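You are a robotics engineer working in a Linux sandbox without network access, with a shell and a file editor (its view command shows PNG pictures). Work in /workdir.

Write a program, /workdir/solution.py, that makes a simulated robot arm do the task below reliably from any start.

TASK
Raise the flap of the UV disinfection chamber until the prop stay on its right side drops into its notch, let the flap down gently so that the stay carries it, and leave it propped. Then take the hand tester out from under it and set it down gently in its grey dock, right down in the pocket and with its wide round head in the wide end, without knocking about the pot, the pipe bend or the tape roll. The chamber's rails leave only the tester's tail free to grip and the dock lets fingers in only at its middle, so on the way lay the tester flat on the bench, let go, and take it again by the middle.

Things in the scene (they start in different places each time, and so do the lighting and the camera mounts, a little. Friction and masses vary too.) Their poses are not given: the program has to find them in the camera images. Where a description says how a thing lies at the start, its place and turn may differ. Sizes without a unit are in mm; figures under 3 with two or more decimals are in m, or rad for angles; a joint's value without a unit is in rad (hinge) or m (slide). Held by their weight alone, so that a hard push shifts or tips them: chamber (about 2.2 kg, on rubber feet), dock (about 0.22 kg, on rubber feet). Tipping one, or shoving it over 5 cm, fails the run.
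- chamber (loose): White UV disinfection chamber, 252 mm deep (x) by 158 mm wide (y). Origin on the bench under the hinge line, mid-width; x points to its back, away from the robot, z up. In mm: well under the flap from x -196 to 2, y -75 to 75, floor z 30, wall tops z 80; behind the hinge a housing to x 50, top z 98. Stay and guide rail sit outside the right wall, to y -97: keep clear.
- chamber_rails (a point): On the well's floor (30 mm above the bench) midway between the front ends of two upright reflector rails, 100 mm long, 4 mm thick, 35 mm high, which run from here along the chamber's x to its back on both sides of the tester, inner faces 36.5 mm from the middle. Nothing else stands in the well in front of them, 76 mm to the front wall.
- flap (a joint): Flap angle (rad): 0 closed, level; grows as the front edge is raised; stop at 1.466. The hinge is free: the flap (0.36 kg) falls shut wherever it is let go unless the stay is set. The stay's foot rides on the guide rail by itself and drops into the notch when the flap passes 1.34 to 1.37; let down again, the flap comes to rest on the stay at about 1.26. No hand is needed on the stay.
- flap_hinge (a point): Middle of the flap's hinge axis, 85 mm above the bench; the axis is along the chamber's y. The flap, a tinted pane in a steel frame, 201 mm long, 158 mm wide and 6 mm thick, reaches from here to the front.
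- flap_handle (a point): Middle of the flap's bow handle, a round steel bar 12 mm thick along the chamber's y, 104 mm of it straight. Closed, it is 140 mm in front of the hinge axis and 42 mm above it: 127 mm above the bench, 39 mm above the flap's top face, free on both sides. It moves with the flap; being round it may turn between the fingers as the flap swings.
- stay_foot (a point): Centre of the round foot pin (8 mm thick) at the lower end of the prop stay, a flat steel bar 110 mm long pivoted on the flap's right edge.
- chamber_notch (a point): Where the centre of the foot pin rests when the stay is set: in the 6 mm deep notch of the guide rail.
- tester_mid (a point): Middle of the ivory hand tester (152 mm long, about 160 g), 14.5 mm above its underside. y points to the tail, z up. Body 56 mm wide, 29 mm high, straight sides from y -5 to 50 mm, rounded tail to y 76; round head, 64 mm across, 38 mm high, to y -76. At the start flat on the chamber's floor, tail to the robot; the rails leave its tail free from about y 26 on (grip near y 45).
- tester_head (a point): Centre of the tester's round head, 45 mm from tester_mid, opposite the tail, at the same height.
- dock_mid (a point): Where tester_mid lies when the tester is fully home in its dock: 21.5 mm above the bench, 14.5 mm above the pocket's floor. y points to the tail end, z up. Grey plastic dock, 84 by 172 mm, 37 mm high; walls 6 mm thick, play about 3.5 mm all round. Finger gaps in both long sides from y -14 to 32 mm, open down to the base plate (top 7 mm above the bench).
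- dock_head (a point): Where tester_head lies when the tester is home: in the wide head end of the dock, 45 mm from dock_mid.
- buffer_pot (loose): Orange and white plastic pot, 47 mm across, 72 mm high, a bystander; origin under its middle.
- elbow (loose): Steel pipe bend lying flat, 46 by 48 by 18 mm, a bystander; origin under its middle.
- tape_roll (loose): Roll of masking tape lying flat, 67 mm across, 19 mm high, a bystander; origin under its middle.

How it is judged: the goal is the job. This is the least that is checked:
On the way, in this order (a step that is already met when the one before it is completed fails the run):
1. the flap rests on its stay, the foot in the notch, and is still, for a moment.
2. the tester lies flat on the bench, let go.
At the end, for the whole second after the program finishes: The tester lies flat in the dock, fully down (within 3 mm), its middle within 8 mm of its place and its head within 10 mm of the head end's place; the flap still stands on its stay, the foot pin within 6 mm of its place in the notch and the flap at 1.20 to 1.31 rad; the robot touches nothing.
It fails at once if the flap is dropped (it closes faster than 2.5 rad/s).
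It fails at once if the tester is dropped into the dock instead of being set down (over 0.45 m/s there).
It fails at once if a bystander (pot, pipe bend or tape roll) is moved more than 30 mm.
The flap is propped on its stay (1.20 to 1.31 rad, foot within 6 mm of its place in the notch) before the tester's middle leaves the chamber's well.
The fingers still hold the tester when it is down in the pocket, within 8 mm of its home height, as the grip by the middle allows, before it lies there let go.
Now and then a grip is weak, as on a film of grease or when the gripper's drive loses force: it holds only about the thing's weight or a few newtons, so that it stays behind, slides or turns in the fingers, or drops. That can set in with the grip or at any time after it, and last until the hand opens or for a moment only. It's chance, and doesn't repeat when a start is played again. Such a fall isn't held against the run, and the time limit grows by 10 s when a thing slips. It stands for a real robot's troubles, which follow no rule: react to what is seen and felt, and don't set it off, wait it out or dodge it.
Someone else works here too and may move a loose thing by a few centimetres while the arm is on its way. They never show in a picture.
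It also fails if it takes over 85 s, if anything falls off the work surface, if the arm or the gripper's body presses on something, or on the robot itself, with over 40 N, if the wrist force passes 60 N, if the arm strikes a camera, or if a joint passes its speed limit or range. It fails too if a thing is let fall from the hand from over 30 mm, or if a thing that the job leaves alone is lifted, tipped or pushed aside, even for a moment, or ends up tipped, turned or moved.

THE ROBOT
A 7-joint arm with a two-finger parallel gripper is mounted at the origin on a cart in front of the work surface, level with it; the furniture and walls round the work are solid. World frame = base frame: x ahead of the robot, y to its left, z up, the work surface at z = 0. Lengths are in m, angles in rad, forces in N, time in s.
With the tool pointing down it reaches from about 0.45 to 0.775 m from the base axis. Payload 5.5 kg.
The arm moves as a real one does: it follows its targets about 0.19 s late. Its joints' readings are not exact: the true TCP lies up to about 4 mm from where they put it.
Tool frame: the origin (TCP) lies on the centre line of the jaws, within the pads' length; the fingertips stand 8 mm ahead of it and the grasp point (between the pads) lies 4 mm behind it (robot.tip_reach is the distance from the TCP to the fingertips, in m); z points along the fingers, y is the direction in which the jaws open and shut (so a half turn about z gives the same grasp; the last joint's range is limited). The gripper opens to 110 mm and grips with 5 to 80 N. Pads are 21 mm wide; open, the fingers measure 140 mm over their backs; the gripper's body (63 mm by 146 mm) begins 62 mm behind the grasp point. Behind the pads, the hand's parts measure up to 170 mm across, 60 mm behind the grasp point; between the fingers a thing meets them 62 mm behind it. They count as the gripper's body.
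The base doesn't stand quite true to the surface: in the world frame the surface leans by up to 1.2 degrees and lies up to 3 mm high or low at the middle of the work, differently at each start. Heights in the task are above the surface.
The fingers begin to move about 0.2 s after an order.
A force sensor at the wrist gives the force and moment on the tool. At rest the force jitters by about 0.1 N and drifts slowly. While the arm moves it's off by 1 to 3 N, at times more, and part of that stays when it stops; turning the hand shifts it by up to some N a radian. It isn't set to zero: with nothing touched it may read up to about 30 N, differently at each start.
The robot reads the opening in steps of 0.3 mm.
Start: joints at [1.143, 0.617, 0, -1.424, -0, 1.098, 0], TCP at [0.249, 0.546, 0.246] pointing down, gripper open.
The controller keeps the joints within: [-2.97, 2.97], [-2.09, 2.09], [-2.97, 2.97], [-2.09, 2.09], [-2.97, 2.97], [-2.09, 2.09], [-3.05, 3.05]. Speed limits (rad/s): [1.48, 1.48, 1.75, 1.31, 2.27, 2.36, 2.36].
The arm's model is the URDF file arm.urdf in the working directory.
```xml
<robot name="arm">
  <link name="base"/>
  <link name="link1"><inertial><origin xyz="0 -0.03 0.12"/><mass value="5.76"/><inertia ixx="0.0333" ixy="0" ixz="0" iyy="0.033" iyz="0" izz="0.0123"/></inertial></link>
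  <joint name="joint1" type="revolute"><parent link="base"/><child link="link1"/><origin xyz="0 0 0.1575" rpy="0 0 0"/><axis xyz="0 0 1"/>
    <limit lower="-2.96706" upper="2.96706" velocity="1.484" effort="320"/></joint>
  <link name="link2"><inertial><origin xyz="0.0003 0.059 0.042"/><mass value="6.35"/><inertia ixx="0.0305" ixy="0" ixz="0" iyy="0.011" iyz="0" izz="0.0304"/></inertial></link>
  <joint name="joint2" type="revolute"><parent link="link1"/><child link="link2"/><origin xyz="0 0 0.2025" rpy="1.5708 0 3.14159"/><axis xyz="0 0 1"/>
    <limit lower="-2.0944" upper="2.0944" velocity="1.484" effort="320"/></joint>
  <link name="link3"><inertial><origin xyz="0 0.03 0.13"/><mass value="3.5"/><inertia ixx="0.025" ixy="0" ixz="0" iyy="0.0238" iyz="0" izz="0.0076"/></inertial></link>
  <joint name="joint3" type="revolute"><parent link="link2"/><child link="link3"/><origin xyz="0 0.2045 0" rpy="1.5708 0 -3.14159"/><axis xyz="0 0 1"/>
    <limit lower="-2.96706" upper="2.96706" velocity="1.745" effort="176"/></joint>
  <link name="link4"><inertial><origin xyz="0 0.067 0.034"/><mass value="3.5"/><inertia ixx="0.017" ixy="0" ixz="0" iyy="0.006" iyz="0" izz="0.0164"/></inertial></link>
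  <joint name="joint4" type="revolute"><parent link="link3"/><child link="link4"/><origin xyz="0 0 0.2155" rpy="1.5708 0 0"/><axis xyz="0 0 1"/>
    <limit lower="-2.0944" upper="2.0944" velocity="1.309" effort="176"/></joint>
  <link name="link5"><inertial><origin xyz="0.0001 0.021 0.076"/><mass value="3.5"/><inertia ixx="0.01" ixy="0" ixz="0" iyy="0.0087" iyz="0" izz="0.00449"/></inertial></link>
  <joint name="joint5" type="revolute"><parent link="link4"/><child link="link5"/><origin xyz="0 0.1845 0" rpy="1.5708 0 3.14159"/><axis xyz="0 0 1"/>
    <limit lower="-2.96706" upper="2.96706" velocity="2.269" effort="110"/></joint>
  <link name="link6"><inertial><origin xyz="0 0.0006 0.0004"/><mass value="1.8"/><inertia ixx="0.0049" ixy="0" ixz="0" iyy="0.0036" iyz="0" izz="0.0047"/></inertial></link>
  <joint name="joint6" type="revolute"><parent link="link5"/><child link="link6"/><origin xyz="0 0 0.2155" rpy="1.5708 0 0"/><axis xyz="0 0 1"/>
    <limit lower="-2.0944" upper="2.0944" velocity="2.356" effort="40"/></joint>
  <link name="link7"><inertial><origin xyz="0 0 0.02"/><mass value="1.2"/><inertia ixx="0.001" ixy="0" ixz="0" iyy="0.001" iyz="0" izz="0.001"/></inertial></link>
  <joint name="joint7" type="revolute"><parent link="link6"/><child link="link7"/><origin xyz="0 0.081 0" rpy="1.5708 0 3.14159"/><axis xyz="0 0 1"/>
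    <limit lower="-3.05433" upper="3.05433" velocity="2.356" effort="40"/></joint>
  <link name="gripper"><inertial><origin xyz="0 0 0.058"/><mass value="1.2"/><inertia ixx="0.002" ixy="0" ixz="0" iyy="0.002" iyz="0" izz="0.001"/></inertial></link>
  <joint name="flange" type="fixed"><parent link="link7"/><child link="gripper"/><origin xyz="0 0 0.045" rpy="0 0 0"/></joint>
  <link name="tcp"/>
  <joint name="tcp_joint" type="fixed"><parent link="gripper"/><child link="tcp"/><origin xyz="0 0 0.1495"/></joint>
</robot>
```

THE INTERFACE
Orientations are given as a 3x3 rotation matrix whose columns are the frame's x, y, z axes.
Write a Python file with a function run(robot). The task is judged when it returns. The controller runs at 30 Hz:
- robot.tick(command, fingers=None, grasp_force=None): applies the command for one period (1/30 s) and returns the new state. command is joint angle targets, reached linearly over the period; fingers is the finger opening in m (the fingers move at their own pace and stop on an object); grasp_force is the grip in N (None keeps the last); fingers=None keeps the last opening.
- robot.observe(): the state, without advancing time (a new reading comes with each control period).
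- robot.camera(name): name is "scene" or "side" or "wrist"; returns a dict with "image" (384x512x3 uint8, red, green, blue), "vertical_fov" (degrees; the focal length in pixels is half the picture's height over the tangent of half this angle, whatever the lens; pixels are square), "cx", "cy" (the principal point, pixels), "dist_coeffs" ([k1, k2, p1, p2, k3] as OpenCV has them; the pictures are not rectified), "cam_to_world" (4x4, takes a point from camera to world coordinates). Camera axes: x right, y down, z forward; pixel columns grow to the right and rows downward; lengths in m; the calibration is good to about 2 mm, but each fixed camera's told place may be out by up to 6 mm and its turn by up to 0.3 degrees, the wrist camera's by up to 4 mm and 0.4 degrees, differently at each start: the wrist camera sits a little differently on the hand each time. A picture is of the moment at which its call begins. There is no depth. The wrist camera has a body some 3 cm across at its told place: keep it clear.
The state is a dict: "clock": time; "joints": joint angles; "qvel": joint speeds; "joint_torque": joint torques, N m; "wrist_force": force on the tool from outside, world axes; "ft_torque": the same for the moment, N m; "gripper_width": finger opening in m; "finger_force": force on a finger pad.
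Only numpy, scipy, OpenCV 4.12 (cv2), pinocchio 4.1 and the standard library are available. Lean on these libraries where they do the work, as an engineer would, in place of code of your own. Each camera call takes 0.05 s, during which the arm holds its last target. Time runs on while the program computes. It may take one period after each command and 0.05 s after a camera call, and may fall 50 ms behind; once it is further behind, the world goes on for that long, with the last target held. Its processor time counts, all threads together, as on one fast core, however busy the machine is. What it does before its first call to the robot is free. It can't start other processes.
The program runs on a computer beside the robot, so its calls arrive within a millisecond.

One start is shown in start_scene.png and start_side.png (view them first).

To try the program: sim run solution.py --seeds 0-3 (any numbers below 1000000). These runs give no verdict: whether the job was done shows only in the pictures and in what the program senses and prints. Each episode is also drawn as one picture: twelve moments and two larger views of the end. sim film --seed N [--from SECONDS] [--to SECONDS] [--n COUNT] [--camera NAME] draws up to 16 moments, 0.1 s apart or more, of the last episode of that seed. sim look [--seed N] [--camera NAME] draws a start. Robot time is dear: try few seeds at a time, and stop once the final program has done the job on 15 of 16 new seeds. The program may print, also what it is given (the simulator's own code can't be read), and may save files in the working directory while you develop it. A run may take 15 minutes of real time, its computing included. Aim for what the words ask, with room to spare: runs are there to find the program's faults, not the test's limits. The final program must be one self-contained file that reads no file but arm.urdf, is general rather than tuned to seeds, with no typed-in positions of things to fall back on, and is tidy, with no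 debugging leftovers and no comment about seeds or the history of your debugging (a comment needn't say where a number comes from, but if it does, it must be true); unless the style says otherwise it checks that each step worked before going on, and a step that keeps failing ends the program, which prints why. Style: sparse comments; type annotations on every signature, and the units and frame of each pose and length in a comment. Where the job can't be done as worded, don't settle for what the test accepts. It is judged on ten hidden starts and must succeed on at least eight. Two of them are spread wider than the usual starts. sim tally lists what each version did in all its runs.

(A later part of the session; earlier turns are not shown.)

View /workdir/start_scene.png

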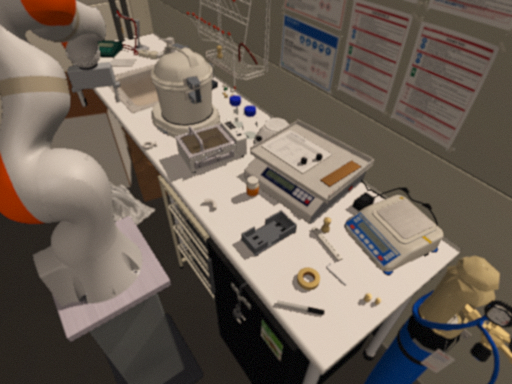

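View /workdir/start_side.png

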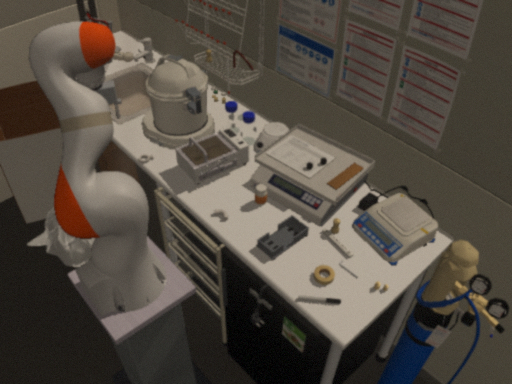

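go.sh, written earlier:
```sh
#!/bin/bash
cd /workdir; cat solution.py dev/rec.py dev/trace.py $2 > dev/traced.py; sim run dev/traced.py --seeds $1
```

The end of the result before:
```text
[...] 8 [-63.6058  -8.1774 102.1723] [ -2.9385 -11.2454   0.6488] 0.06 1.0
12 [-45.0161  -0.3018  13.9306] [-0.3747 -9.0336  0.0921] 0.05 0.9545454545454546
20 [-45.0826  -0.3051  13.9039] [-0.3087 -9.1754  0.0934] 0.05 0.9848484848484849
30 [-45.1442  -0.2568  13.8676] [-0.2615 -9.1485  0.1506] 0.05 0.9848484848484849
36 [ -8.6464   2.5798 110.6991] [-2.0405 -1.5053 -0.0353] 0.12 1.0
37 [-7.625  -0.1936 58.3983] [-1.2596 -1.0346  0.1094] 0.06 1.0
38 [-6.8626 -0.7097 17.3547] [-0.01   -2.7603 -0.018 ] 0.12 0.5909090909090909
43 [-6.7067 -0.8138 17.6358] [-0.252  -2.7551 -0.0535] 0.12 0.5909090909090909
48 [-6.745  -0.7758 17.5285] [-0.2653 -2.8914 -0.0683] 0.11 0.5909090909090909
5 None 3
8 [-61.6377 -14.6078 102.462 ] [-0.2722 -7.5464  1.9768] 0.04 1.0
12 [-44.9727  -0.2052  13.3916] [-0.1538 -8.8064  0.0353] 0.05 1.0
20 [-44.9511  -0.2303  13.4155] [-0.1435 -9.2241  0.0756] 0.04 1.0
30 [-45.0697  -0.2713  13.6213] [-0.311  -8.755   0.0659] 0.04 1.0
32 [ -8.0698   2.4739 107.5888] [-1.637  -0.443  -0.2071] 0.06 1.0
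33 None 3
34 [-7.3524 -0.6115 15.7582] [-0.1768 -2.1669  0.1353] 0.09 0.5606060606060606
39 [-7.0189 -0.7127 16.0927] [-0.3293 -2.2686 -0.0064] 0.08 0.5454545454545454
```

```bash
cd /workdir; python3 - <<'E'
from dev.t3 import *
o,log=pickle.load(open('data/r_11622.pkl','rb'))
E=mount_error(o[2],arm.fk(o[2]['state']['joints']))
ims=[]
for i in (5,33):
  p=Picture(o[i],E); print(blue_spots(p))
  blue = standout(-cv2.GaussianBlur(warmth(p.rgb + 12), (0, 0), 1.0), 51, 1.0)
  ims.append(np.hstack([big(o[i]['image']),big(np.dstack([blue*255,(blue>.22)*128,blue*255]).astype('u1'),2,1)]))
save('m.png',np.vstack(ims))
E
```

View /workdir/m.png

```text
[array([0.6342, 0.2956, 0.263 ]), array([0.5569, 0.1922, 0.3586]), array([0.5297, 0.257 , 0.0348])]
[array([0.4444, 0.0471, 0.0247]), array([ 0.5974, -0.066 , -0.2188]), array([ 0.5545, -0.043 , -0.0441])]
```

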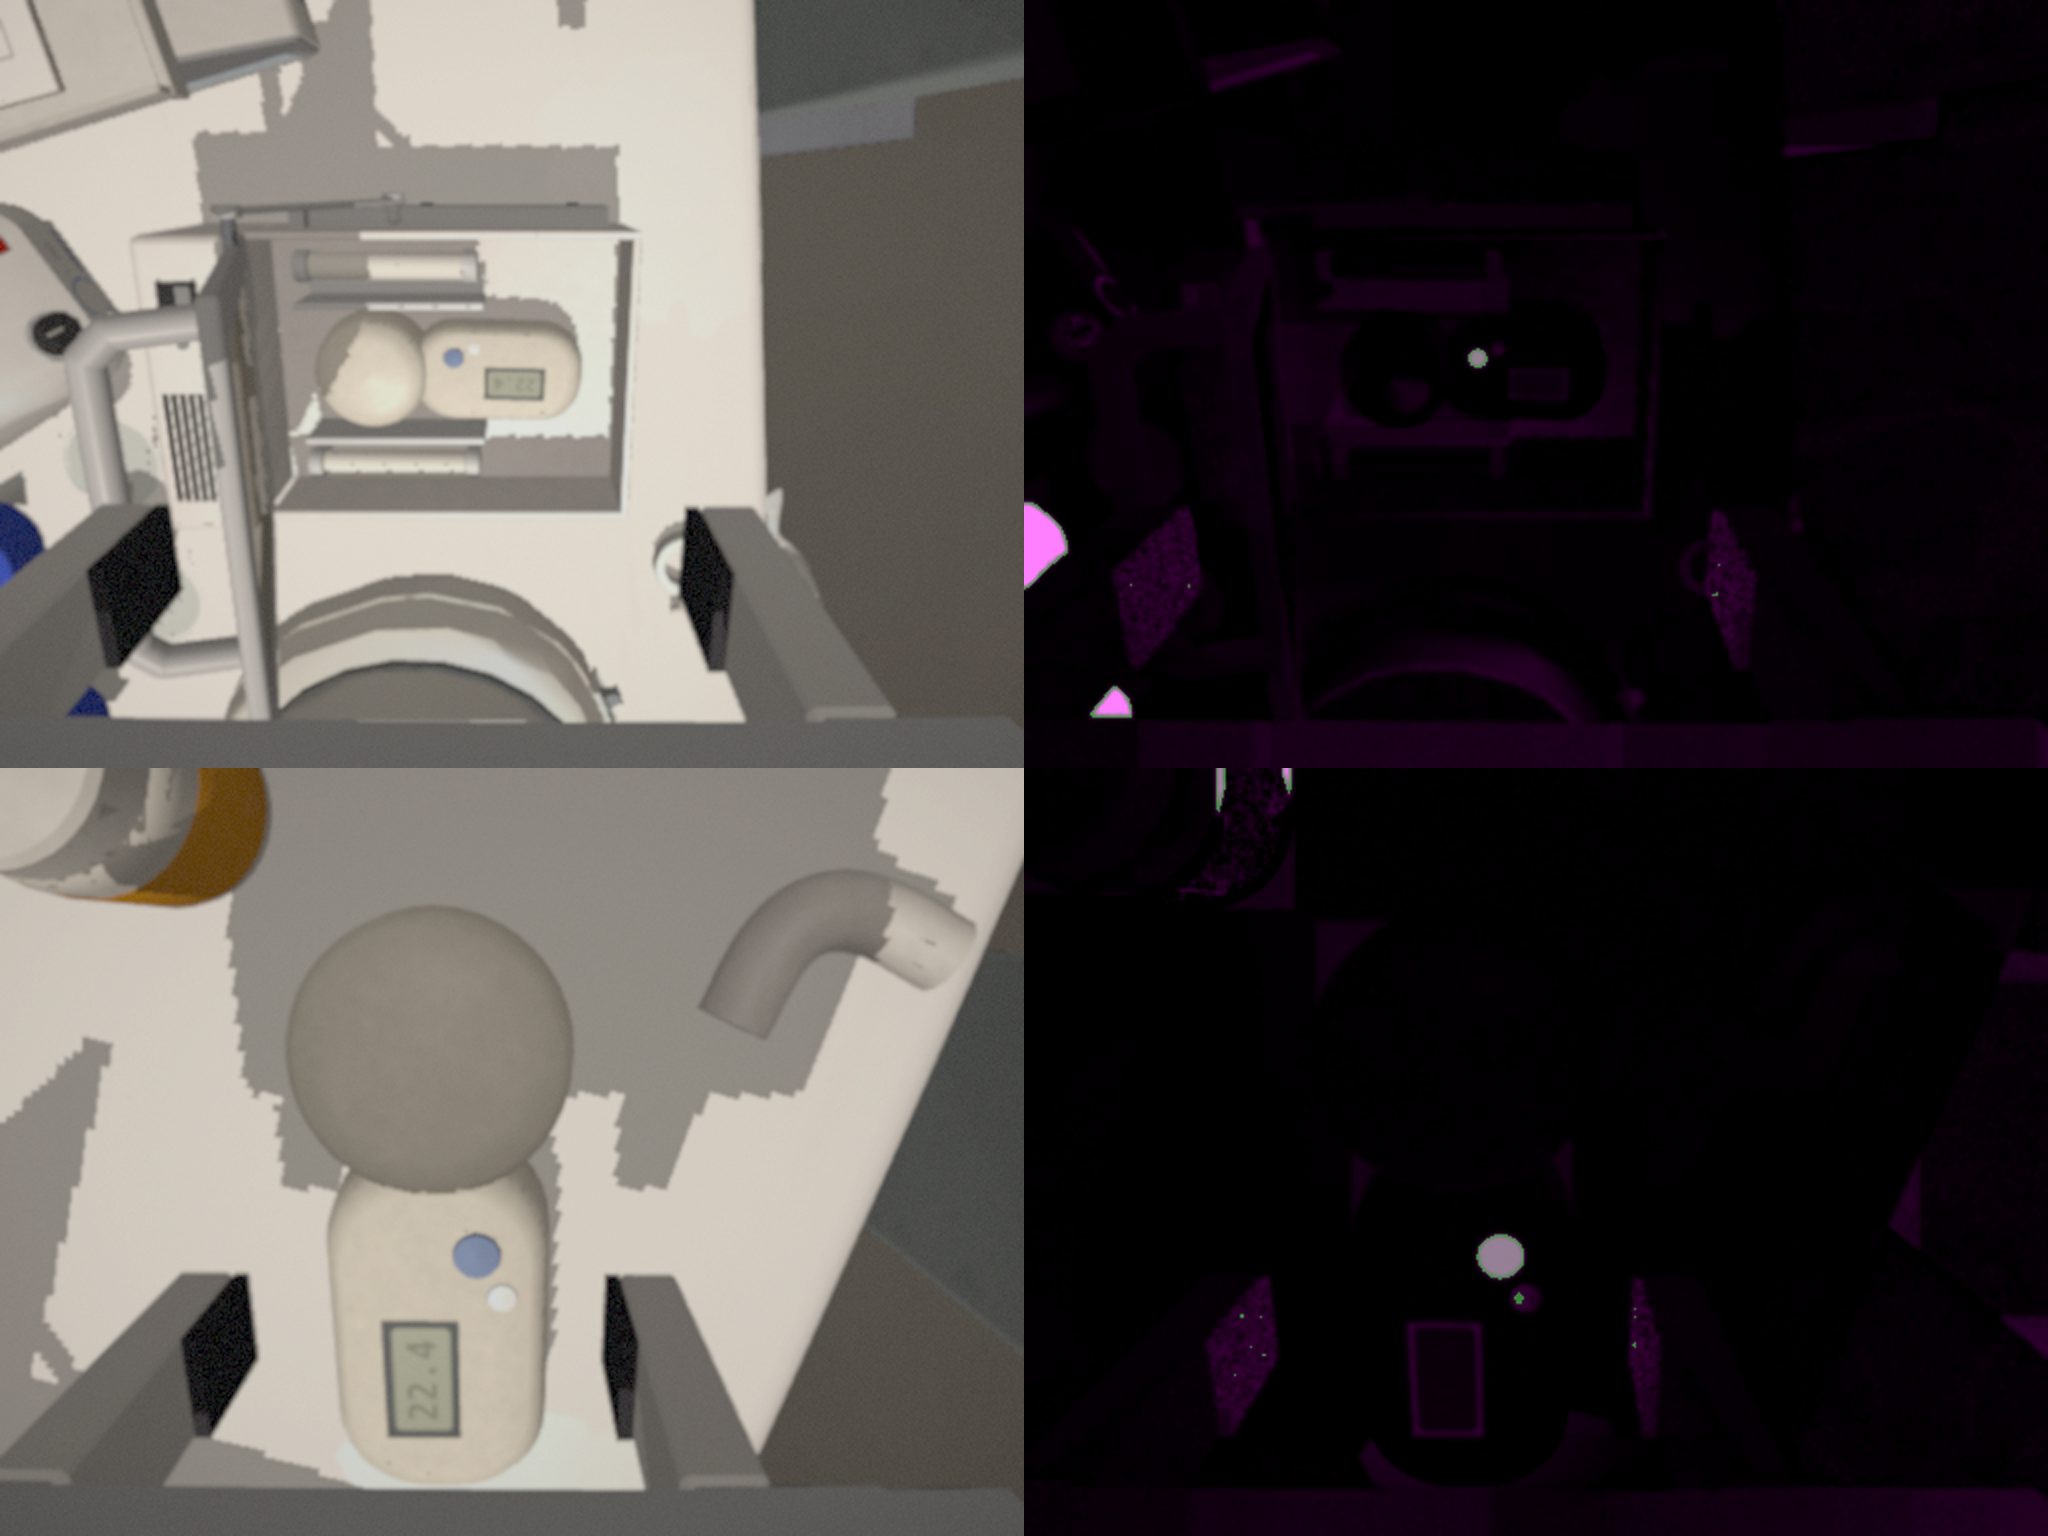

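```bash
cd /workdir; python3 - <<'E'
import solution
from dev.t3 import *
o,log=pickle.load(open('data/r_11622.pkl','rb'))
E=mount_error(o[2],arm.fk(o[2]['state']['joints']))
f=solution.fit
def g(p,m,guess,*a):
    r=f(p,m,guess,*a); print(guess[:3,3],np.degrees(Rotation.from_matrix(guess[:3,:3]).as_euler('ZYX')),'->',r[0][:3,3],r[1]); return r
solution.fit=g
for i in (5,33,32):
  print(i); find_tester(Picture(o[i],E))
E
```

```text
5
[0.6416 0.3041 0.2343] [ 80. -15. -30.] -> [0.6396 0.2986 0.2367] 0.21212121212121213
[0.6406 0.3121 0.2378] [ 88. -30. -30.] -> [0.6383 0.3019 0.2335] 0.3787878787878788
[0.6343 0.319  0.243 ] [104. -45. -30.] -> [0.6275 0.3087 0.2492] 0.30303030303030304
[0.5366 0.1847 0.3367] [48. 45.  0.] -> [0.5353 0.1787 0.3427] 0.36363636363636365
[0.5378 0.182  0.3367] [56. 45.  0.] -> [0.5369 0.1849 0.3353] 0.19696969696969696
[0.5355 0.2046 0.3402] [40. 30. 30.] -> [0.5412 0.2126 0.3305] 0.4090909090909091
33
[0.4348 0.0686 0.0048] [16. 15. 30.] -> [0.4352 0.0638 0.0045] 0.45454545454545453
[0.443  0.0704 0.0046] [ 8.  0. 30.] -> [0.433  0.0704 0.0081] 0.48484848484848486
[ 0.4281  0.0489 -0.0014] [32. 30.  0.] -> [0.4281 0.0474 0.0029] 0.3333333333333333
32
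[ 0.4494  0.0638 -0.0065] [-72.  30.   0.] -> [ 0.4551  0.0469 -0.0015] 1.0
```

```bash
cd /workdir; python3 - <<'E'
from dev.ed import Ed
e=Ed()
e.between("def blue_spots(","ANY_WAY",'''def blueness(rgb: Array) -> Array:
    """Smoothed, and damped where the picture is nearly black."""
    return cv2.GaussianBlur(-warmth(rgb + 12), (0, 0), 1.0)


def blue_spots(picture: Picture) -> list[Array]:
    """World points (m) of things like the tester's blue button, ranged by their size."""
    blue = standout(blueness(picture.rgb), 51, 1.0) > 0.25
    spots = []
    for contour in cv2.findContours(blue.astype(np.uint8), cv2.RETR_EXTERNAL, cv2.CHAIN_APPROX_NONE)[0]:
        area = cv2.contourArea(contour)
        if 25 < area < 2500 and area > 0.8 * cv2.contourArea(cv2.convexHull(contour)):
            rays = picture.rays(contour[:, 0])
            across = np.arccos(np.min(rays @ rays.T))
            middle = picture.rays([cv2.fitEllipse(contour)[0]])[0]
            spots.append(picture.pose[:3, 3] + middle * 2 * BUTTON_RADIUS / across)
    return spots


''')
e.between("BEZEL, BESIDE_BEZEL","\n\ndef find_tester",'''ON_DISPLAY, ROUND_DISPLAY = (Marks([rectangle(*DISPLAY, *size)], darkness, 0).samples(0.005)[0] - BUTTON
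                             for size in ((0.026, 0.011), (0.040, 0.025)))
''')
e.between("    dark = cv2.GaussianBlur(darkness(picture.rgb), (0, 0), 1.2)","    best = None\n",'''    rgb = cv2.blur(picture.rgb, (3, 3))
    green = np.log((rgb[..., 1] + 16) / (rgb[..., 0] + 16))
    display = np.minimum(standout(darkness(rgb), 71, 0.2), standout(green, 71, 0.07))
    view = inv(picture.pose)

    def evidence(button: Array, offsets: Array) -> Array:
        """For each attitude, how like the display the points at offsets (m) from the button look."""
        origin = apply(view, button)
        local = offsets @ (view[:3, :3] @ attitudes).transpose(0, 2, 1) + origin
        pixels = picture.project(button[None]) + picture.focal * (local / local[..., 2:] - origin / origin[2])[..., :2]
        return map_coordinates(display, [pixels[..., 1], pixels[..., 0]], order=0).mean(axis=1)

    guesses = []
    for button in blue_spots(picture):
        if -0.05 < button[2] < 0.17 if hand is None else norm(button - hand[:3, 3]) < 0.08:
            facing = attitudes[:, :, 2] @ (picture.pose[:3, 3] - button) > 0
            scores = (evidence(button, ON_DISPLAY) - evidence(button, ROUND_DISPLAY)) * facing
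            scores += 0.1 * attitudes[:, 2, 2]
            for index in np.argsort(-scores)[:4]:
                guesses.append((scores[index], pin.SE3(attitudes[index], button).homogeneous @ shift(*-BUTTON)))
''')
e.between("def button_pixel","class BenchMap",'''def button_pixel(picture: Picture, near: Array) -> Array:
    """Middle of the bluest patch in a window round a pixel."""
    blue = blueness(cv2.getRectSubPix(picture.rgb, (65, 65), tuple(map(float, near))))
    level = np.median(blue) + max(0.2, 0.55 * (blue.max() - np.median(blue)))
    _, _, stats, centres = cv2.connectedComponentsWithStats((blue > level).astype(np.uint8))
    stats[0] = 0
    if stats[:, cv2.CC_STAT_AREA].max() < 100:
        raise Slipped("the tester's button is out of sight")
    return near - 32 + centres[np.argmax(stats[:, cv2.CC_STAT_AREA])]


''')
e.rep("not norm(button_pixel(self.look(), self.button) - self.button) < 3","norm(button_pixel(self.look(), self.button) - self.button) > 3")
e.rep("self.lying(picture, tester, 0.08)","self.lying(picture, tester, 0.1)")
e.save()
E
sed -i 's/fit(p,TESTER_MARKS,T,\[1e-4\]\*6,(3,))\[1\])/fit(p,TESTER_MARKS,T,[1e-4]*6,(3,))[1],[(norm(b-p.pose[:3,3])\/norm(apply(T,BUTTON)-p.pose[:3,3])).round(2) for b in blue_spots(p)])/' dev/t5.py
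python3 -m dev.t5 92026 5,8,11,12,20,30,36,37,38,43,48;python3 -m dev.t5 11622 5,8,11,12,20,30,32,33,34,39;python3 -m dev.t5 83892 9,10,13,15,17,19
```

```text
5 [-41.0207   7.4591 297.1495] [ -2.7821 -11.1888 -90.7029] 0.08 1.0 [np.float64(0.28), np.float64(1.14), np.float64(0.81)]
8 [-63.3121  -7.7575 102.375 ] [ -3.2654 -11.0232   0.6895] 0.07 1.0 [np.float64(1.08)]
11 [-51.5182  -0.148   53.6078] [  0.0812 -10.2226  -0.1256] 0.07 0.9696969696969697 [np.float64(1.07)]
12 [-44.9651  -0.3302  13.9826] [-0.4564 -9.1554  0.0825] 0.06 0.9545454545454546 [np.float64(1.06)]
20 [-45.0213  -0.3458  13.9836] [-0.4617 -9.1976  0.0732] 0.06 0.9848484848484849 [np.float64(1.06)]
30 [-45.0745  -0.2773  13.95  ] [-0.3175 -9.2987  0.1298] 0.05 0.9848484848484849 [np.float64(1.7), np.float64(1.05)]
36 [ -9.0819   3.2625 111.7822] [-2.5403 -2.0693 -0.0017] 0.11 1.0 [np.float64(0.39), np.float64(0.21), np.float64(1.13)]
37 [-7.6113 -0.1888 58.4472] [-1.2728 -1.0516  0.1186] 0.11 1.0 [np.float64(1.06)]
38 [-6.8262 -0.7332 17.4118] [-0.0778 -2.7646 -0.0164] 0.14 0.5909090909090909 [np.float64(1.05)]
43 [-6.7375 -0.8318 17.6379] [-0.2737 -2.7411 -0.0784] 0.15 0.5909090909090909 [np.float64(1.05)]
48 [-7.0295 -0.7819 17.342 ] [-0.3422 -2.1904  0.0121] 0.15 0.5909090909090909 [np.float64(1.05)]
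5 [-19.0916  68.7284 285.5704] [-17.4552 -17.7353 -87.3797] 0.06 1.0 [np.float64(0.73), np.float64(0.31), np.float64(1.12)]
8 [-63.3603 -13.5401 102.591 ] [-1.1304 -8.8793  1.8873] 0.05 1.0 [np.float64(1.06)]
11 [-50.4346  -0.3092  53.8574] [ 0.0246 -7.7806  0.1224] 0.05 1.0 [np.float64(1.05)]
12 [-44.847   -0.26    13.4932] [-0.2683 -9.1018  0.0351] 0.05 1.0 [np.float64(1.04)]
20 [-45.0379  -0.2446  13.3805] [-0.2527 -8.836   0.0965] 0.05 1.0 [np.float64(1.05)]
30 [-44.9463  -0.314   13.7118] [-0.3933 -9.1076  0.059 ] 0.05 1.0 [np.float64(1.05)]
32 [ -7.7986   2.2555 107.4138] [-1.4678 -0.1927 -0.1855] 0.07 1.0 [np.float64(1.07), np.float64(0.52), np.float64(0.91)]
33 [-7.8221  0.585  56.6335] [-2.3668 -0.4451  0.3722] 0.09 0.9848484848484849 [np.float64(1.07), np.float64(2.83), np.float64(1.55)]
34 [-6.7199 -0.712  16.4844] [-0.3441 -2.9451  0.1291] 0.13 0.5454545454545454 [np.float64(1.05), np.float64(2.48), np.float64(0.74)]
39 [-6.8702 -0.74   16.2889] [-0.3755 -2.4024  0.0157] 0.12 0.5454545454545454 [np.float64(1.05), np.float64(2.48), np.float64(4.04), np.float64(0.75)]
9 [-33.9755  15.9186 293.8432] [ -5.6038 -10.6344 -91.8257] 0.08 0.9696969696969697 [np.float64(0.34), np.float64(0.4), np.float64(1.13)]
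10 [-92.2837  20.7347 169.2929] [-15.5595 -11.3219   0.1107] 0.06 1.0 [np.float64(1.07)]
13 [-59.8591   4.1892  97.3253] [ -2.1935 -10.4446  -0.991 ] 0.08 0.9545454545454546 [np.float64(1.06)]
15 [-39.2963   6.3393  71.8795] [ -7.1582 -10.0473  -0.4109] 0.07 0.9848484848484849 [np.float64(1.05)]
17 [-40.4824  -0.0514  12.0545] [-0.2423 -9.2997  0.0223] 0.06 0.9545454545454546 [np.float64(1.04)]
19 [-40.5235  -0.0654  11.9308] [-0.2782 -9.4814  0.0297] 0.06 1.0 [np.float64(1.04), np.float64(0.96), np.float64(1.55)]
```

```bash
cd /workdir; sed -i 's|across = np.arccos(np.min(rays @ rays.T))$|across = np.arccos(np.min(rays @ rays.T)) + 1.2 / picture.focal  # the contour runs inside the edge|' solution.py; dev/go.sh 1-3
```

```text
seed 1: ran (48.87 s, 0.05 s of it while the program computed)
  peaks (forces smoothed over 0.04 s; joint_speed as a share of its limit): {'wrist_N': 13.96, 'joint_speed': 0.7}
  printed:
    0.0 spot_chamber [655.0 265.0 0.0 h4.0 s0.0] 
    2.4 find_chamber [650.1 273.8 -2.9 h4.1 s0.7] 
    3.6 find_chamber [649.9 273.5 -3.9 h4.2 s1.2] 
    12.7 prop None 1.239 lean 0.20 give [-0.7 -0.2  0. ]
    15.4 find_chamber None 
    15.4 spot_dock [480.1 -300.0 4.0 h6.0 s1.2] 
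    18.0 locate_tester [547.7 265.4 27.9 h3.7 s1.2] True 
    18.0 choose_grip [-44.3 0.0 13.6 h180.0 s9.7] 0.076 False 
    18.0 choose_spot [515.0 -120.0 1.9 h-90.0 s1.2] 
    21.1 note_grip [548.2 265.6 28.0 h3.6 s1.2] True grip [-44.9 -0.2 13.4 h-180.0 s9.7] droop -0.0 w 54.8
    30.0 touch True [515.1 -75.0 12.4 h90.2 s10.3]
    30.0 let_go above floor -0.0
    32.2 locate_tester [515.0 -118.7 -0.8 h-90.0 s1.2] True 
    32.2 choose_grip [-9.0 0.0 13.5 h180.0 s0.0] 0.076 True 
    35.1 note_grip [515.6 -119.1 -0.3 h-89.7 s1.2] True grip [-9.5 -0.6 13.1 h179.7 s0.0] droop 0.0 w 54.2
    38.7 find_dock [481.9 -290.2 -0.4 h2.8 s1.2] 
    42.4 touch False [473.2 -291.0 42.1 h-177.6 s1.3]
    43.8 touch False [472.9 -291.1 25.2 h-177.5 s1.3]
    45.3 touch True [472.8 -291.2 20.8 h-177.6 s1.3]
    45.3 let_go above floor [-0.1 -0.0 0.9 h-0.0 s0.0]
    47.4 locate_tester [481.2 -289.7 6.5 h2.7 s1.2] True 
    The flap is propped and the tester is in its dock.
    rec 92026
seed 2: ran (58.65 s, 0.15 s of it while the program computed)
  peaks (forces smoothed over 0.04 s; joint_speed as a share of its limit): {'wrist_N': 12.67, 'joint_speed': 0.7}; upsets: ['dock was moved 19 mm at 47.5 s']
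  printed:
    0.0 spot_chamber [640.0 255.0 0.0 h-8.0 s0.0] 
    2.5 find_chamber [629.9 245.5 1.9 h-7.0 s0.3] 
    3.7 find_chamber [630.7 245.4 2.0 h-7.0 s0.6] 
    13.0 prop None 1.233 lean 0.20 give [-1.2  0.2  0. ]
    15.5 find_chamber None 
    15.5 spot_dock [490.0 -195.0 -0.8 h-30.0 s0.6] 
    18.1 locate_tester [531.6 258.4 32.3 h-8.7 s0.6] True 
    18.1 choose_grip [-44.3 0.0 13.6 h180.0 s9.7] 0.076 False 
    18.1 choose_spot [455.0 45.0 1.4 h-75.0 s0.6] 
    21.1 note_grip [532.0 258.6 32.5 h-8.7 s0.6] True grip [-44.7 -0.2 13.3 h-180.0 s9.7] droop -0.0 w 54.8
    tester: the tester slipped
    22.3 note_grip [531.0 259.0 37.7 h-8.1 s2.6] False grip [-45.3 -0.2 13.5 h179.5 s9.7] droop 2.1 w 54.8
    23.0 touch False [487.8 265.0 50.7 h171.2 s9.4]
    24.5 touch True [487.8 265.0 46.3 h171.2 s9.4]
    24.5 let_go above floor -0.2
    25.7 recover [531.6 258.4 32.3 h-8.7 s0.6] 
    26.6 locate_tester [531.6 258.7 32.2 h-8.3 s0.6] True 
    26.6 choose_grip [-44.3 0.0 13.6 h180.0 s9.7] 0.076 False 
    26.6 choose_spot [425.0 80.0 1.8 h90.0 s0.6] 
    29.7 note_grip [531.9 259.1 32.5 h-8.1 s0.6] True grip [-44.6 -0.2 13.3 h179.8 s9.7] droop -0.0 w 54.8
    40.0 touch True [425.4 35.2 12.8 h-90.3 s10.2]
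    40.0 let_go above floor -0.0
    42.2 locate_tester [423.9 79.0 -0.6 h90.1 s0.6] True 
    42.2 choose_grip [-9.0 0.0 13.5 h180.0 s0.0] 0.076 True 
    45.2 note_grip [423.2 78.5 0.0 h89.8 s0.6] True grip [-8.6 -0.8 12.9 h-179.7 s0.0] droop 0.0 w 54.2
    48.8 find_dock [512.0 -190.3 -5.7 h-24.1 s0.6] 
    52.6 touch False [504.1 -187.8 36.4 h156.2 s0.6]
    53.9 touch False [504.0 -187.6 19.5 h156.2 s0.6]
    55.0 touch True [504.0 -187.7 17.0 h156.2 s0.6]
    55.0 let_go above floor [-0.0 -0.0 2.7 h-0.0 s0.0]
    57.2 locate_tester [511.2 -189.9 1.7 h-24.0 s0.6] True 
    The flap is propped and the tester is in its dock.
    rec 11622
seed 3: ran (47.54 s, 0.06 s of it while the program computed)
  peaks (forces smoothed over 0.04 s; joint_speed as a share of its limit): {'wrist_N': 13.89, 'joint_speed': 0.7}; upsets: ['dock was moved 25 mm at 30.3 s']
  printed:
    0.0 spot_chamber [645.0 235.0 0.0 h-4.0 s0.0] 
    2.5 find_chamber [641.8 246.7 1.0 h-1.8 s0.3] 
    3.6 find_chamber [642.9 246.5 1.4 h-2.0 s0.9] 
    12.9 prop None 1.235 lean 0.20 give [-0.6  0.4  0. ]
    15.4 find_chamber None 
    15.4 spot_dock [455.0 -235.0 -2.9 h6.0 s0.9] 
    18.0 locate_tester [537.3 249.7 29.4 h-3.5 s0.9] True 
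    18.0 choose_grip [-44.3 0.0 13.6 h180.0 s9.7] 0.076 False 
    18.0 choose_spot [490.0 40.0 -1.6 h-90.0 s0.9] 
    21.1 note_grip [538.0 249.8 29.5 h-3.4 s0.9] True grip [-45.0 -0.1 13.5 h179.9 s9.7] droop -0.0 w 54.8
    28.6 touch True [489.8 85.0 11.1 h89.7 s9.6]
    28.6 let_go above floor -0.0
    30.8 locate_tester [489.9 41.5 -2.7 h-90.0 s0.9] True 
    30.8 choose_grip [-9.0 0.0 13.5 h180.0 s0.0] 0.076 True 
    33.8 note_grip [490.3 40.9 -2.1 h-89.8 s0.9] True grip [-9.5 -0.4 12.8 h179.8 s0.0] droop 0.0 w 54.2
    37.6 find_dock [440.3 -205.7 -4.5 h1.3 s0.9] 
    41.0 touch False [430.1 -206.4 37.3 h-178.9 s0.9]
    42.3 touch False [430.4 -206.3 20.5 h-178.9 s0.9]
    43.9 touch True [430.4 -206.3 15.5 h-178.9 s0.9]
    43.9 let_go above floor [-0.1 0.0 0.3 h0.0 s0.0]
    46.1 locate_tester [439.6 -204.9 2.2 h1.2 s0.9] True 
    The flap is propped and the tester is in its dock.
    rec 23030
seed 1 drawn, picture: /workdir/pics/film_35_1.png
seed 2 drawn, picture: /workdir/pics/film_35_2.png
seed 3 drawn, picture: /workdir/pics/film_35_3.png
3 run
```

View /workdir/pics/film_35_2.png

```bash
cd /workdir; python3 -m dev.fl 11622; python3 -m dev.fl 11622 20.4 22.4 2; python3 -m dev.fl 11622 53.8 55.2;  python3 -m dev.fl 92026
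```

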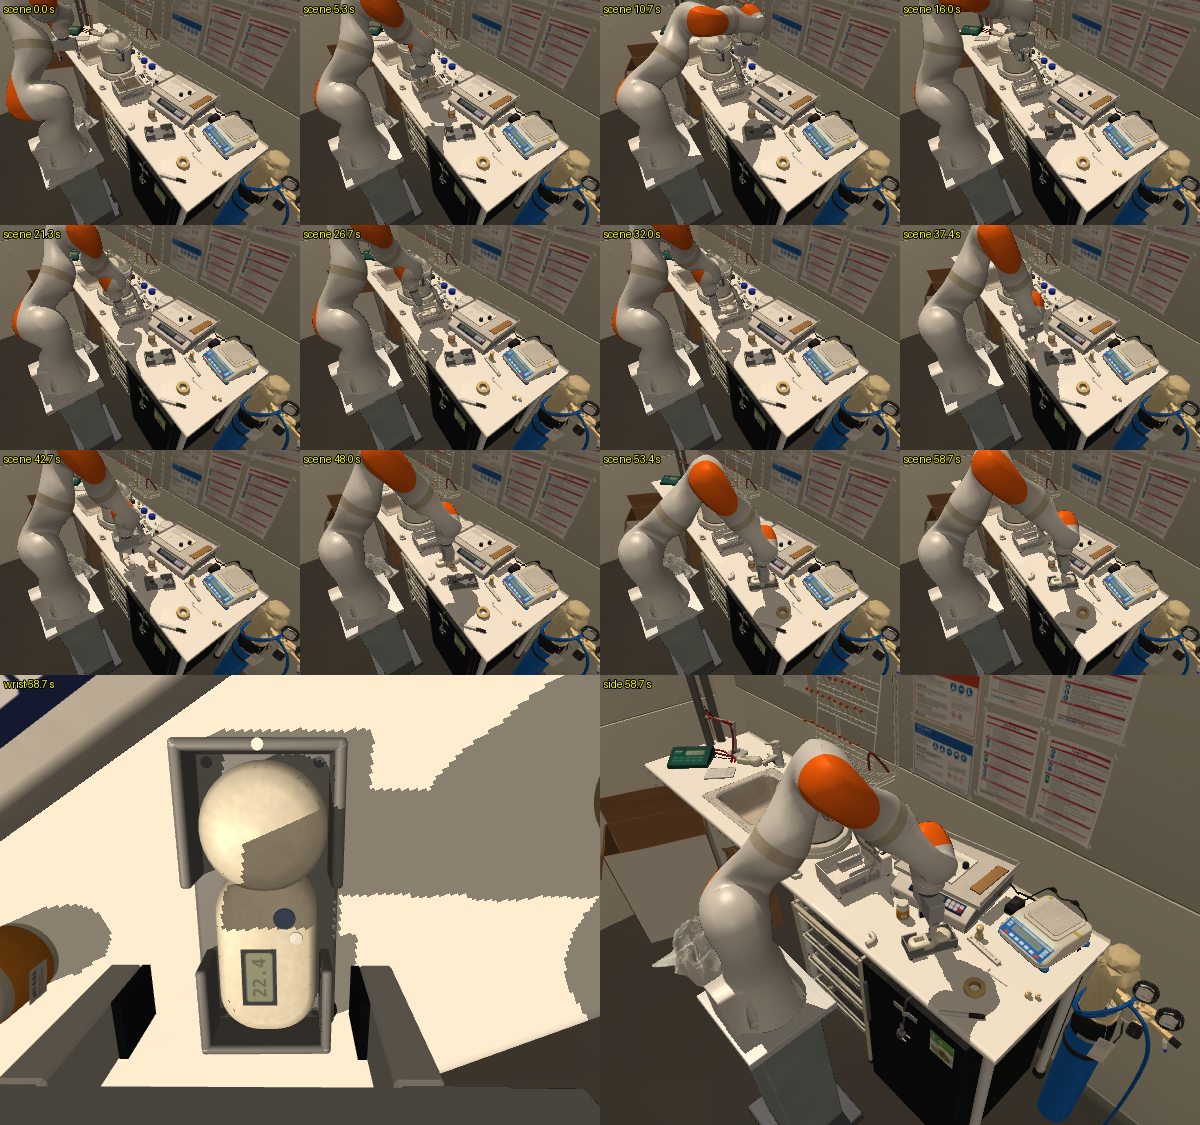

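```text
[(7.8, 8), (14.6, 11), (24.2, 11), (39.7, 14), (54.8, 11)]
[(2, 2.5), (3, 3.7), (4, 5.6), (5, 15.5), (8, 18.1), (11, 19.2), (12, 21.1), (13, 21.4), (14, 21.6), (15, 22.3), (16, 26.6), (19, 27.8), (20, 29.7), (21, 30.0), (22, 30.2), (23, 30.5), (24, 30.7), (25, 31.0), (26, 31.2), (27, 31.5), (28, 31.8), (29, 32.0), (30, 32.3), (31, 32.5), (32, 32.8), (33, 33.0), (34, 33.3), (35, 33.5), (36, 33.8), (37, 34.0), (38, 34.3), (39, 34.5), (40, 34.8), (41, 35.0), (42, 35.3), (43, 35.5), (44, 35.8), (45, 36.0), (46, 36.3), (47, 36.5), (48, 36.8), (49, 37.0), (50, 37.3), (51, 42.2), (52, 43.3), (53, 45.2), (54, 45.5), (55, 45.8), (56, 46.0), (57, 46.3), (58, 46.7), (59, 46.9), (60, 47.2), (61, 47.4), (62, 47.7), (63, 47.9), (64, 48.2), (65, 48.4), (66, 48.7), (67, 48.8), (68, 49.0), (69, 49.3), (70, 49.5), (71, 49.8), (72, 50.0), (73, 50.3), (74, 50.5), (75, 50.8), (76, 55.0), (77, 57.2)]
20.43 [487.9 265.   46.1] [487.6 265.   47.8] [-0.6 -0.2  0.2] 0.07598 0.0 None None
20.50 [487.9 265.   46.1] [487.7 265.   47. ] [-0.5  0.2  0.2] 0.07598 0.0 None None
20.57 [487.9 265.   46.1] [487.8 265.   46.6] [-0.5 -0.4 -0.2] 0.07598 0.0 None None
20.63 [487.9 265.   46.1] [487.9 265.   46.4] [-0.7  0.2  0.5] 0.07598 0.0 None None
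20.70 [487.9 265.   46.1] [487.9 265.   46.3] [-0.4  0.   0.3] 0.07598 0.0 None None
20.77 [487.9 265.   46.1] [487.9 265.   46.2] [-0.3 -0.2  0.3] 0.07598 0.0 None None
20.83 [487.9 265.   46.1] [487.9 265.   46.2] [-0.5 -0.2  0.2] 0.07598 0.0 None None
20.90 [487.9 265.   46.1] [487.9 265.   46.1] [-0.7 -0.5  0.6] 0.07598 0.0 None None
20.97 [487.9 265.   46.1] [487.9 265.   46.1] [-0.4 -0.5  0.5] 0.06177 0.0 None None
21.03 [487.9 265.   46.1] [487.9 265.   46.1] [-0.5  0.1  0.3] 0.05481 60.0 None None
21.10 [487.9 265.   46.1] [487.9 265.   46.1] [-0.4  0.2  0.5] 0.05481 60.0 None None
21.22 [487.9 265.   46.1] [487.9 265.   46.2] [-0.3 -0.   0.6] 0.05481 48.9 None None
21.28 [487.9 265.   47. ] [487.9 265.   46.2] [-0.2 -0.4 -0. ] 0.05481 46.0 None None
21.35 [487.8 265.   49.1] [487.9 265.   46.3] [-0.3 -0.1 -0.9] 0.05481 45.9 None None
21.47 [487.3 264.9  52.3] [487.7 264.9  48. ] [-0.8 -0.6 -0.6] 0.05481 45.8 None None
21.53 [486.4 265.   56.6] [487.6 265.   49.4] [-0.1 -0.2 -1.2] 0.05481 45.8 None None
21.60 [485.1 265.1  61.6] [487.3 264.9  51.6] [-0.7 -0.5 -1.3] 0.05481 45.8 None None
21.72 [487.  264.9  53.1] [485.9 265.   57.7] [-1.8 -0.9  0.5] 0.05481 60.0 None None
21.78 [487.  264.9  53.1] [485.8 265.2  59.1] [-0.9 -0.2  0.7] 0.05481 60.0 None None
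21.85 [487.  264.9  53.1] [486.1 265.   57.1] [-0.3 -1.2 -1.7] 0.05481 60.0 None None
21.92 [487.  264.9  53.1] [486.4 264.9  55.3] [-1.  -0.7  0.5] 0.05481 60.0 None None
21.98 [487.  264.9  53.1] [486.6 264.9  54.3] [-1.9 -0.7  1.2] 0.05481 60.0 None None
22.05 [487.  264.9  53.1] [486.7 264.9  53.7] [-2.2 -0.7  2. ] 0.05481 60.0 None None
22.12 [487.  264.9  53.1] [486.8 264.9  53.4] [-2.4 -0.4  2.3] 0.05481 60.0 None None
22.18 [487.  264.9  53.1] [486.8 264.9  53.3] [-2.9 -0.1  2.5] 0.05481 60.0 None None
22.25 [487.  264.9  53.1] [486.9 264.9  53.2] [-2.9 -0.3  2.6] 0.05481 60.0 None None
22.32 [487.  264.9  53.1] [486.9 264.9  53.2] [-2.9 -0.1  2.5] 0.05481 60.0 None None
53.82 [ 504.  -187.7   19.3] [ 504.  -187.7   20. ] [0. 0. 0.] 0.05452 18.0 None None
53.85 [ 504.  -187.7   19.3] [ 504.  -187.7   19.8] [-0.1 -0.1 -0.5] 0.05452 18.0 None None
53.88 [ 504.  -187.7   19.3] [ 504.  -187.6   19.6] [ 0.2 -0.3 -0.1] 0.05452 18.0 None None
53.92 [ 504.  -187.7   19.3] [ 504.  -187.6   19.5] [-0.2 -0.2 -0.2] 0.05452 18.0 None None
53.95 [ 504.  -187.7   19.3] [ 504.  -187.6   19.4] [-0.2 -0.4 -0.2] 0.05452 18.0 None None
53.98 [ 504.  -187.7   19.2] [ 504.  -187.6   19.4] [-0.3 -0.4 -0.2] 0.05452 18.0 None None
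54.02 [ 504.  -187.7   19.2] [ 504.  -187.6   19.3] [-0.3 -0.5 -0.1] 0.05452 18.0 None None
54.05 [ 504.  -187.7   19.1] [ 504.  -187.6   19.3] [-0.2 -0.4  0.1] 0.05452 18.0 None None
54.08 [ 504.  -187.7   19.1] [ 504.  -187.7   19.2] [-0.2 -0.4  0. ] 0.05452 18.0 None None
54.12 [ 504.  -187.7   19. ] [ 504.  -187.7   19.2] [-0.2 -0.3 -0.3] 0.05452 18.0 None None
54.15 [ 504.  -187.7   18.9] [ 504.  -187.6   19.2] [-0.6 -0.3  0.2] 0.05452 18.0 None None
54.18 [ 504.  -187.7   18.7] [ 504.  -187.6   19.1] [-0.5 -0.2  0. ] 0.05452 18.0 None None
54.22 [ 504.  -187.7   18.6] [ 504.  -187.6   19.1] [-0.2 -0.3 -0.3] 0.05452 18.0 None None
54.25 [ 504.  -187.7   18.4] [ 504.  -187.6   19. ] [-0.5 -0.3 -0.1] 0.05452 18.0 None None
54.28 [ 504.  -187.7   18.3] [ 504.  -187.6   18.9] [-0.3 -0.4 -0.2] 0.05452 18.0 None None
54.32 [ 504.  -187.7   18.1] [ 504.  -187.6   18.8] [-0.1 -0.8 -0.1] 0.05452 18.0 None None
54.35 [ 504.  -187.7   17.9] [ 504.  -187.6   18.7] [-0.5 -0.7 -0.1] 0.05452 18.0 None None
54.38 [ 504.  -187.7   17.8] [ 504.  -187.6   18.5] [-0.4 -0.4 -0.3] 0.05452 18.0 None None
54.42 [ 504.  -187.7   17.6] [ 504.  -187.6   18.4] [ 0.1 -0.6 -0.2] 0.05452 18.0 None None
54.45 [ 504.  -187.7   17.4] [ 504.  -187.6   18.2] [-0.2 -0.4 -0.3] 0.05452 18.0 None None
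54.48 [ 504.  -187.7   17.3] [ 504.  -187.6   18.1] [-0.1 -0.6 -0.3] 0.05452 18.0 None None
54.52 [ 504.  -187.7   17.1] [ 504.  -187.6   17.9] [-0.4 -0.4 -0.4] 0.05452 18.0 None None
54.55 [ 504.  -187.7   16.9] [ 504.  -187.6   17.8] [-0.5 -0.5 -0.2] 0.05452 18.0 None None
54.58 [ 504.  -187.7   16.8] [ 504.  -187.6   17.6] [-0.5 -0.7 -0.1] 0.05452 18.0 None None
54.62 [ 504.  -187.6   16.6] [ 504.  -187.6   17.4] [ 0.  -0.6 -0. ] 0.05452 18.0 None None
54.65 [ 504.  -187.6   16.4] [ 504.  -187.6   17.3] [ 0.  -0.3 -0.1] 0.05452 18.0 None None
54.68 [ 504.  -187.6   16.3] [ 504.  -187.6   17.1] [-0.5 -0.5  2.6] 0.05452 18.0 None None
54.72 [ 504.  -187.6   16.1] [ 504.  -187.6   17. ] [-2.5 -0.5  9.4] 0.05452 17.9 None None
54.75 [ 504.  -187.6   17. ] [ 504.  -187.7   16.9] [-3.2 -0.5 11.2] 0.05452 18.0 None None
54.78 [ 504.  -187.6   17. ] [ 504.  -187.7   16.8] [-3.  -0.7 10. ] 0.05452 18.0 None None
54.82 [ 504.  -187.6   17. ] [ 504.  -187.7   16.8] [-3.  -0.3 10.3] 0.05452 18.0 None None
54.85 [ 504.  -187.6   17. ] [ 504.  -187.7   16.8] [-2.5 -0.4  8. ] 0.05452 18.0 None None
54.88 [ 504.  -187.6   17. ] [ 504.  -187.7   16.9] [-2.3 -0.5  6. ] 0.05452 18.0 None None
54.92 [ 504.  -187.6   17. ] [ 504.  -187.7   16.9] [-1.8 -0.8  4.4] 0.05452 18.0 None None
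54.95 [ 504.  -187.6   17. ] [ 504.  -187.7   16.9] [-1.4 -0.6  3. ] 0.05452 18.0 None None
54.98 [ 504.  -187.6   17. ] [ 504.  -187.7   16.9] [-1.2 -0.8  2.3] 0.05452 18.0 None None
55.02 [ 504.  -187.6   17. ] [ 504.  -187.7   17. ] [-1.  -0.8  1.6] 0.05452 18.0 None None
55.05 [ 504.  -187.6   17. ] [ 504.  -187.7   17. ] [-0.8 -0.8  1.2] 0.05452 18.0 None None
55.13 [ 504.  -187.6   17. ] [ 504.  -187.7   17. ] [-0.4 -0.9  0.8] 0.05452 18.0 0.076 None
55.17 [ 504.  -187.6   17. ] [ 504.  -187.7   17. ] [-0.6 -1.1  0.7] 0.05452 18.0 None None
55.20 [ 504.  -187.6   17. ] [ 504.  -187.7   17. ] [-0.4 -1.   0.7] 0.05452 18.0 None None
[(14.3, 12), (29.7, 17), (45.0, 12)]
[(2, 2.4), (3, 3.6), (4, 5.5), (5, 15.4), (8, 18.0), (11, 19.2), (12, 21.1), (13, 21.4), (14, 21.6), (15, 21.9), (16, 22.1), (17, 22.4), (18, 22.6), (19, 22.9), (20, 23.1), (21, 23.4), (22, 23.6), (23, 23.9), (24, 24.1), (25, 24.4), (26, 24.6), (27, 24.9), (28, 25.1), (29, 25.4), (30, 25.6), (31, 25.9), (32, 26.1), (33, 26.4), (34, 26.6), (35, 26.9), (36, 27.1), (37, 32.2), (38, 33.2), (39, 35.1), (40, 35.4), (41, 35.6), (42, 35.9), (43, 36.1), (44, 36.5), (45, 36.8), (46, 37.0), (47, 37.3), (48, 37.5), (49, 37.8), (50, 38.0), (51, 38.3), (52, 38.5), (53, 38.7), (54, 39.0), (55, 39.2), (56, 39.5), (57, 39.7), (58, 40.0), (59, 40.2), (60, 40.5), (61, 45.3), (62, 47.4)]
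```

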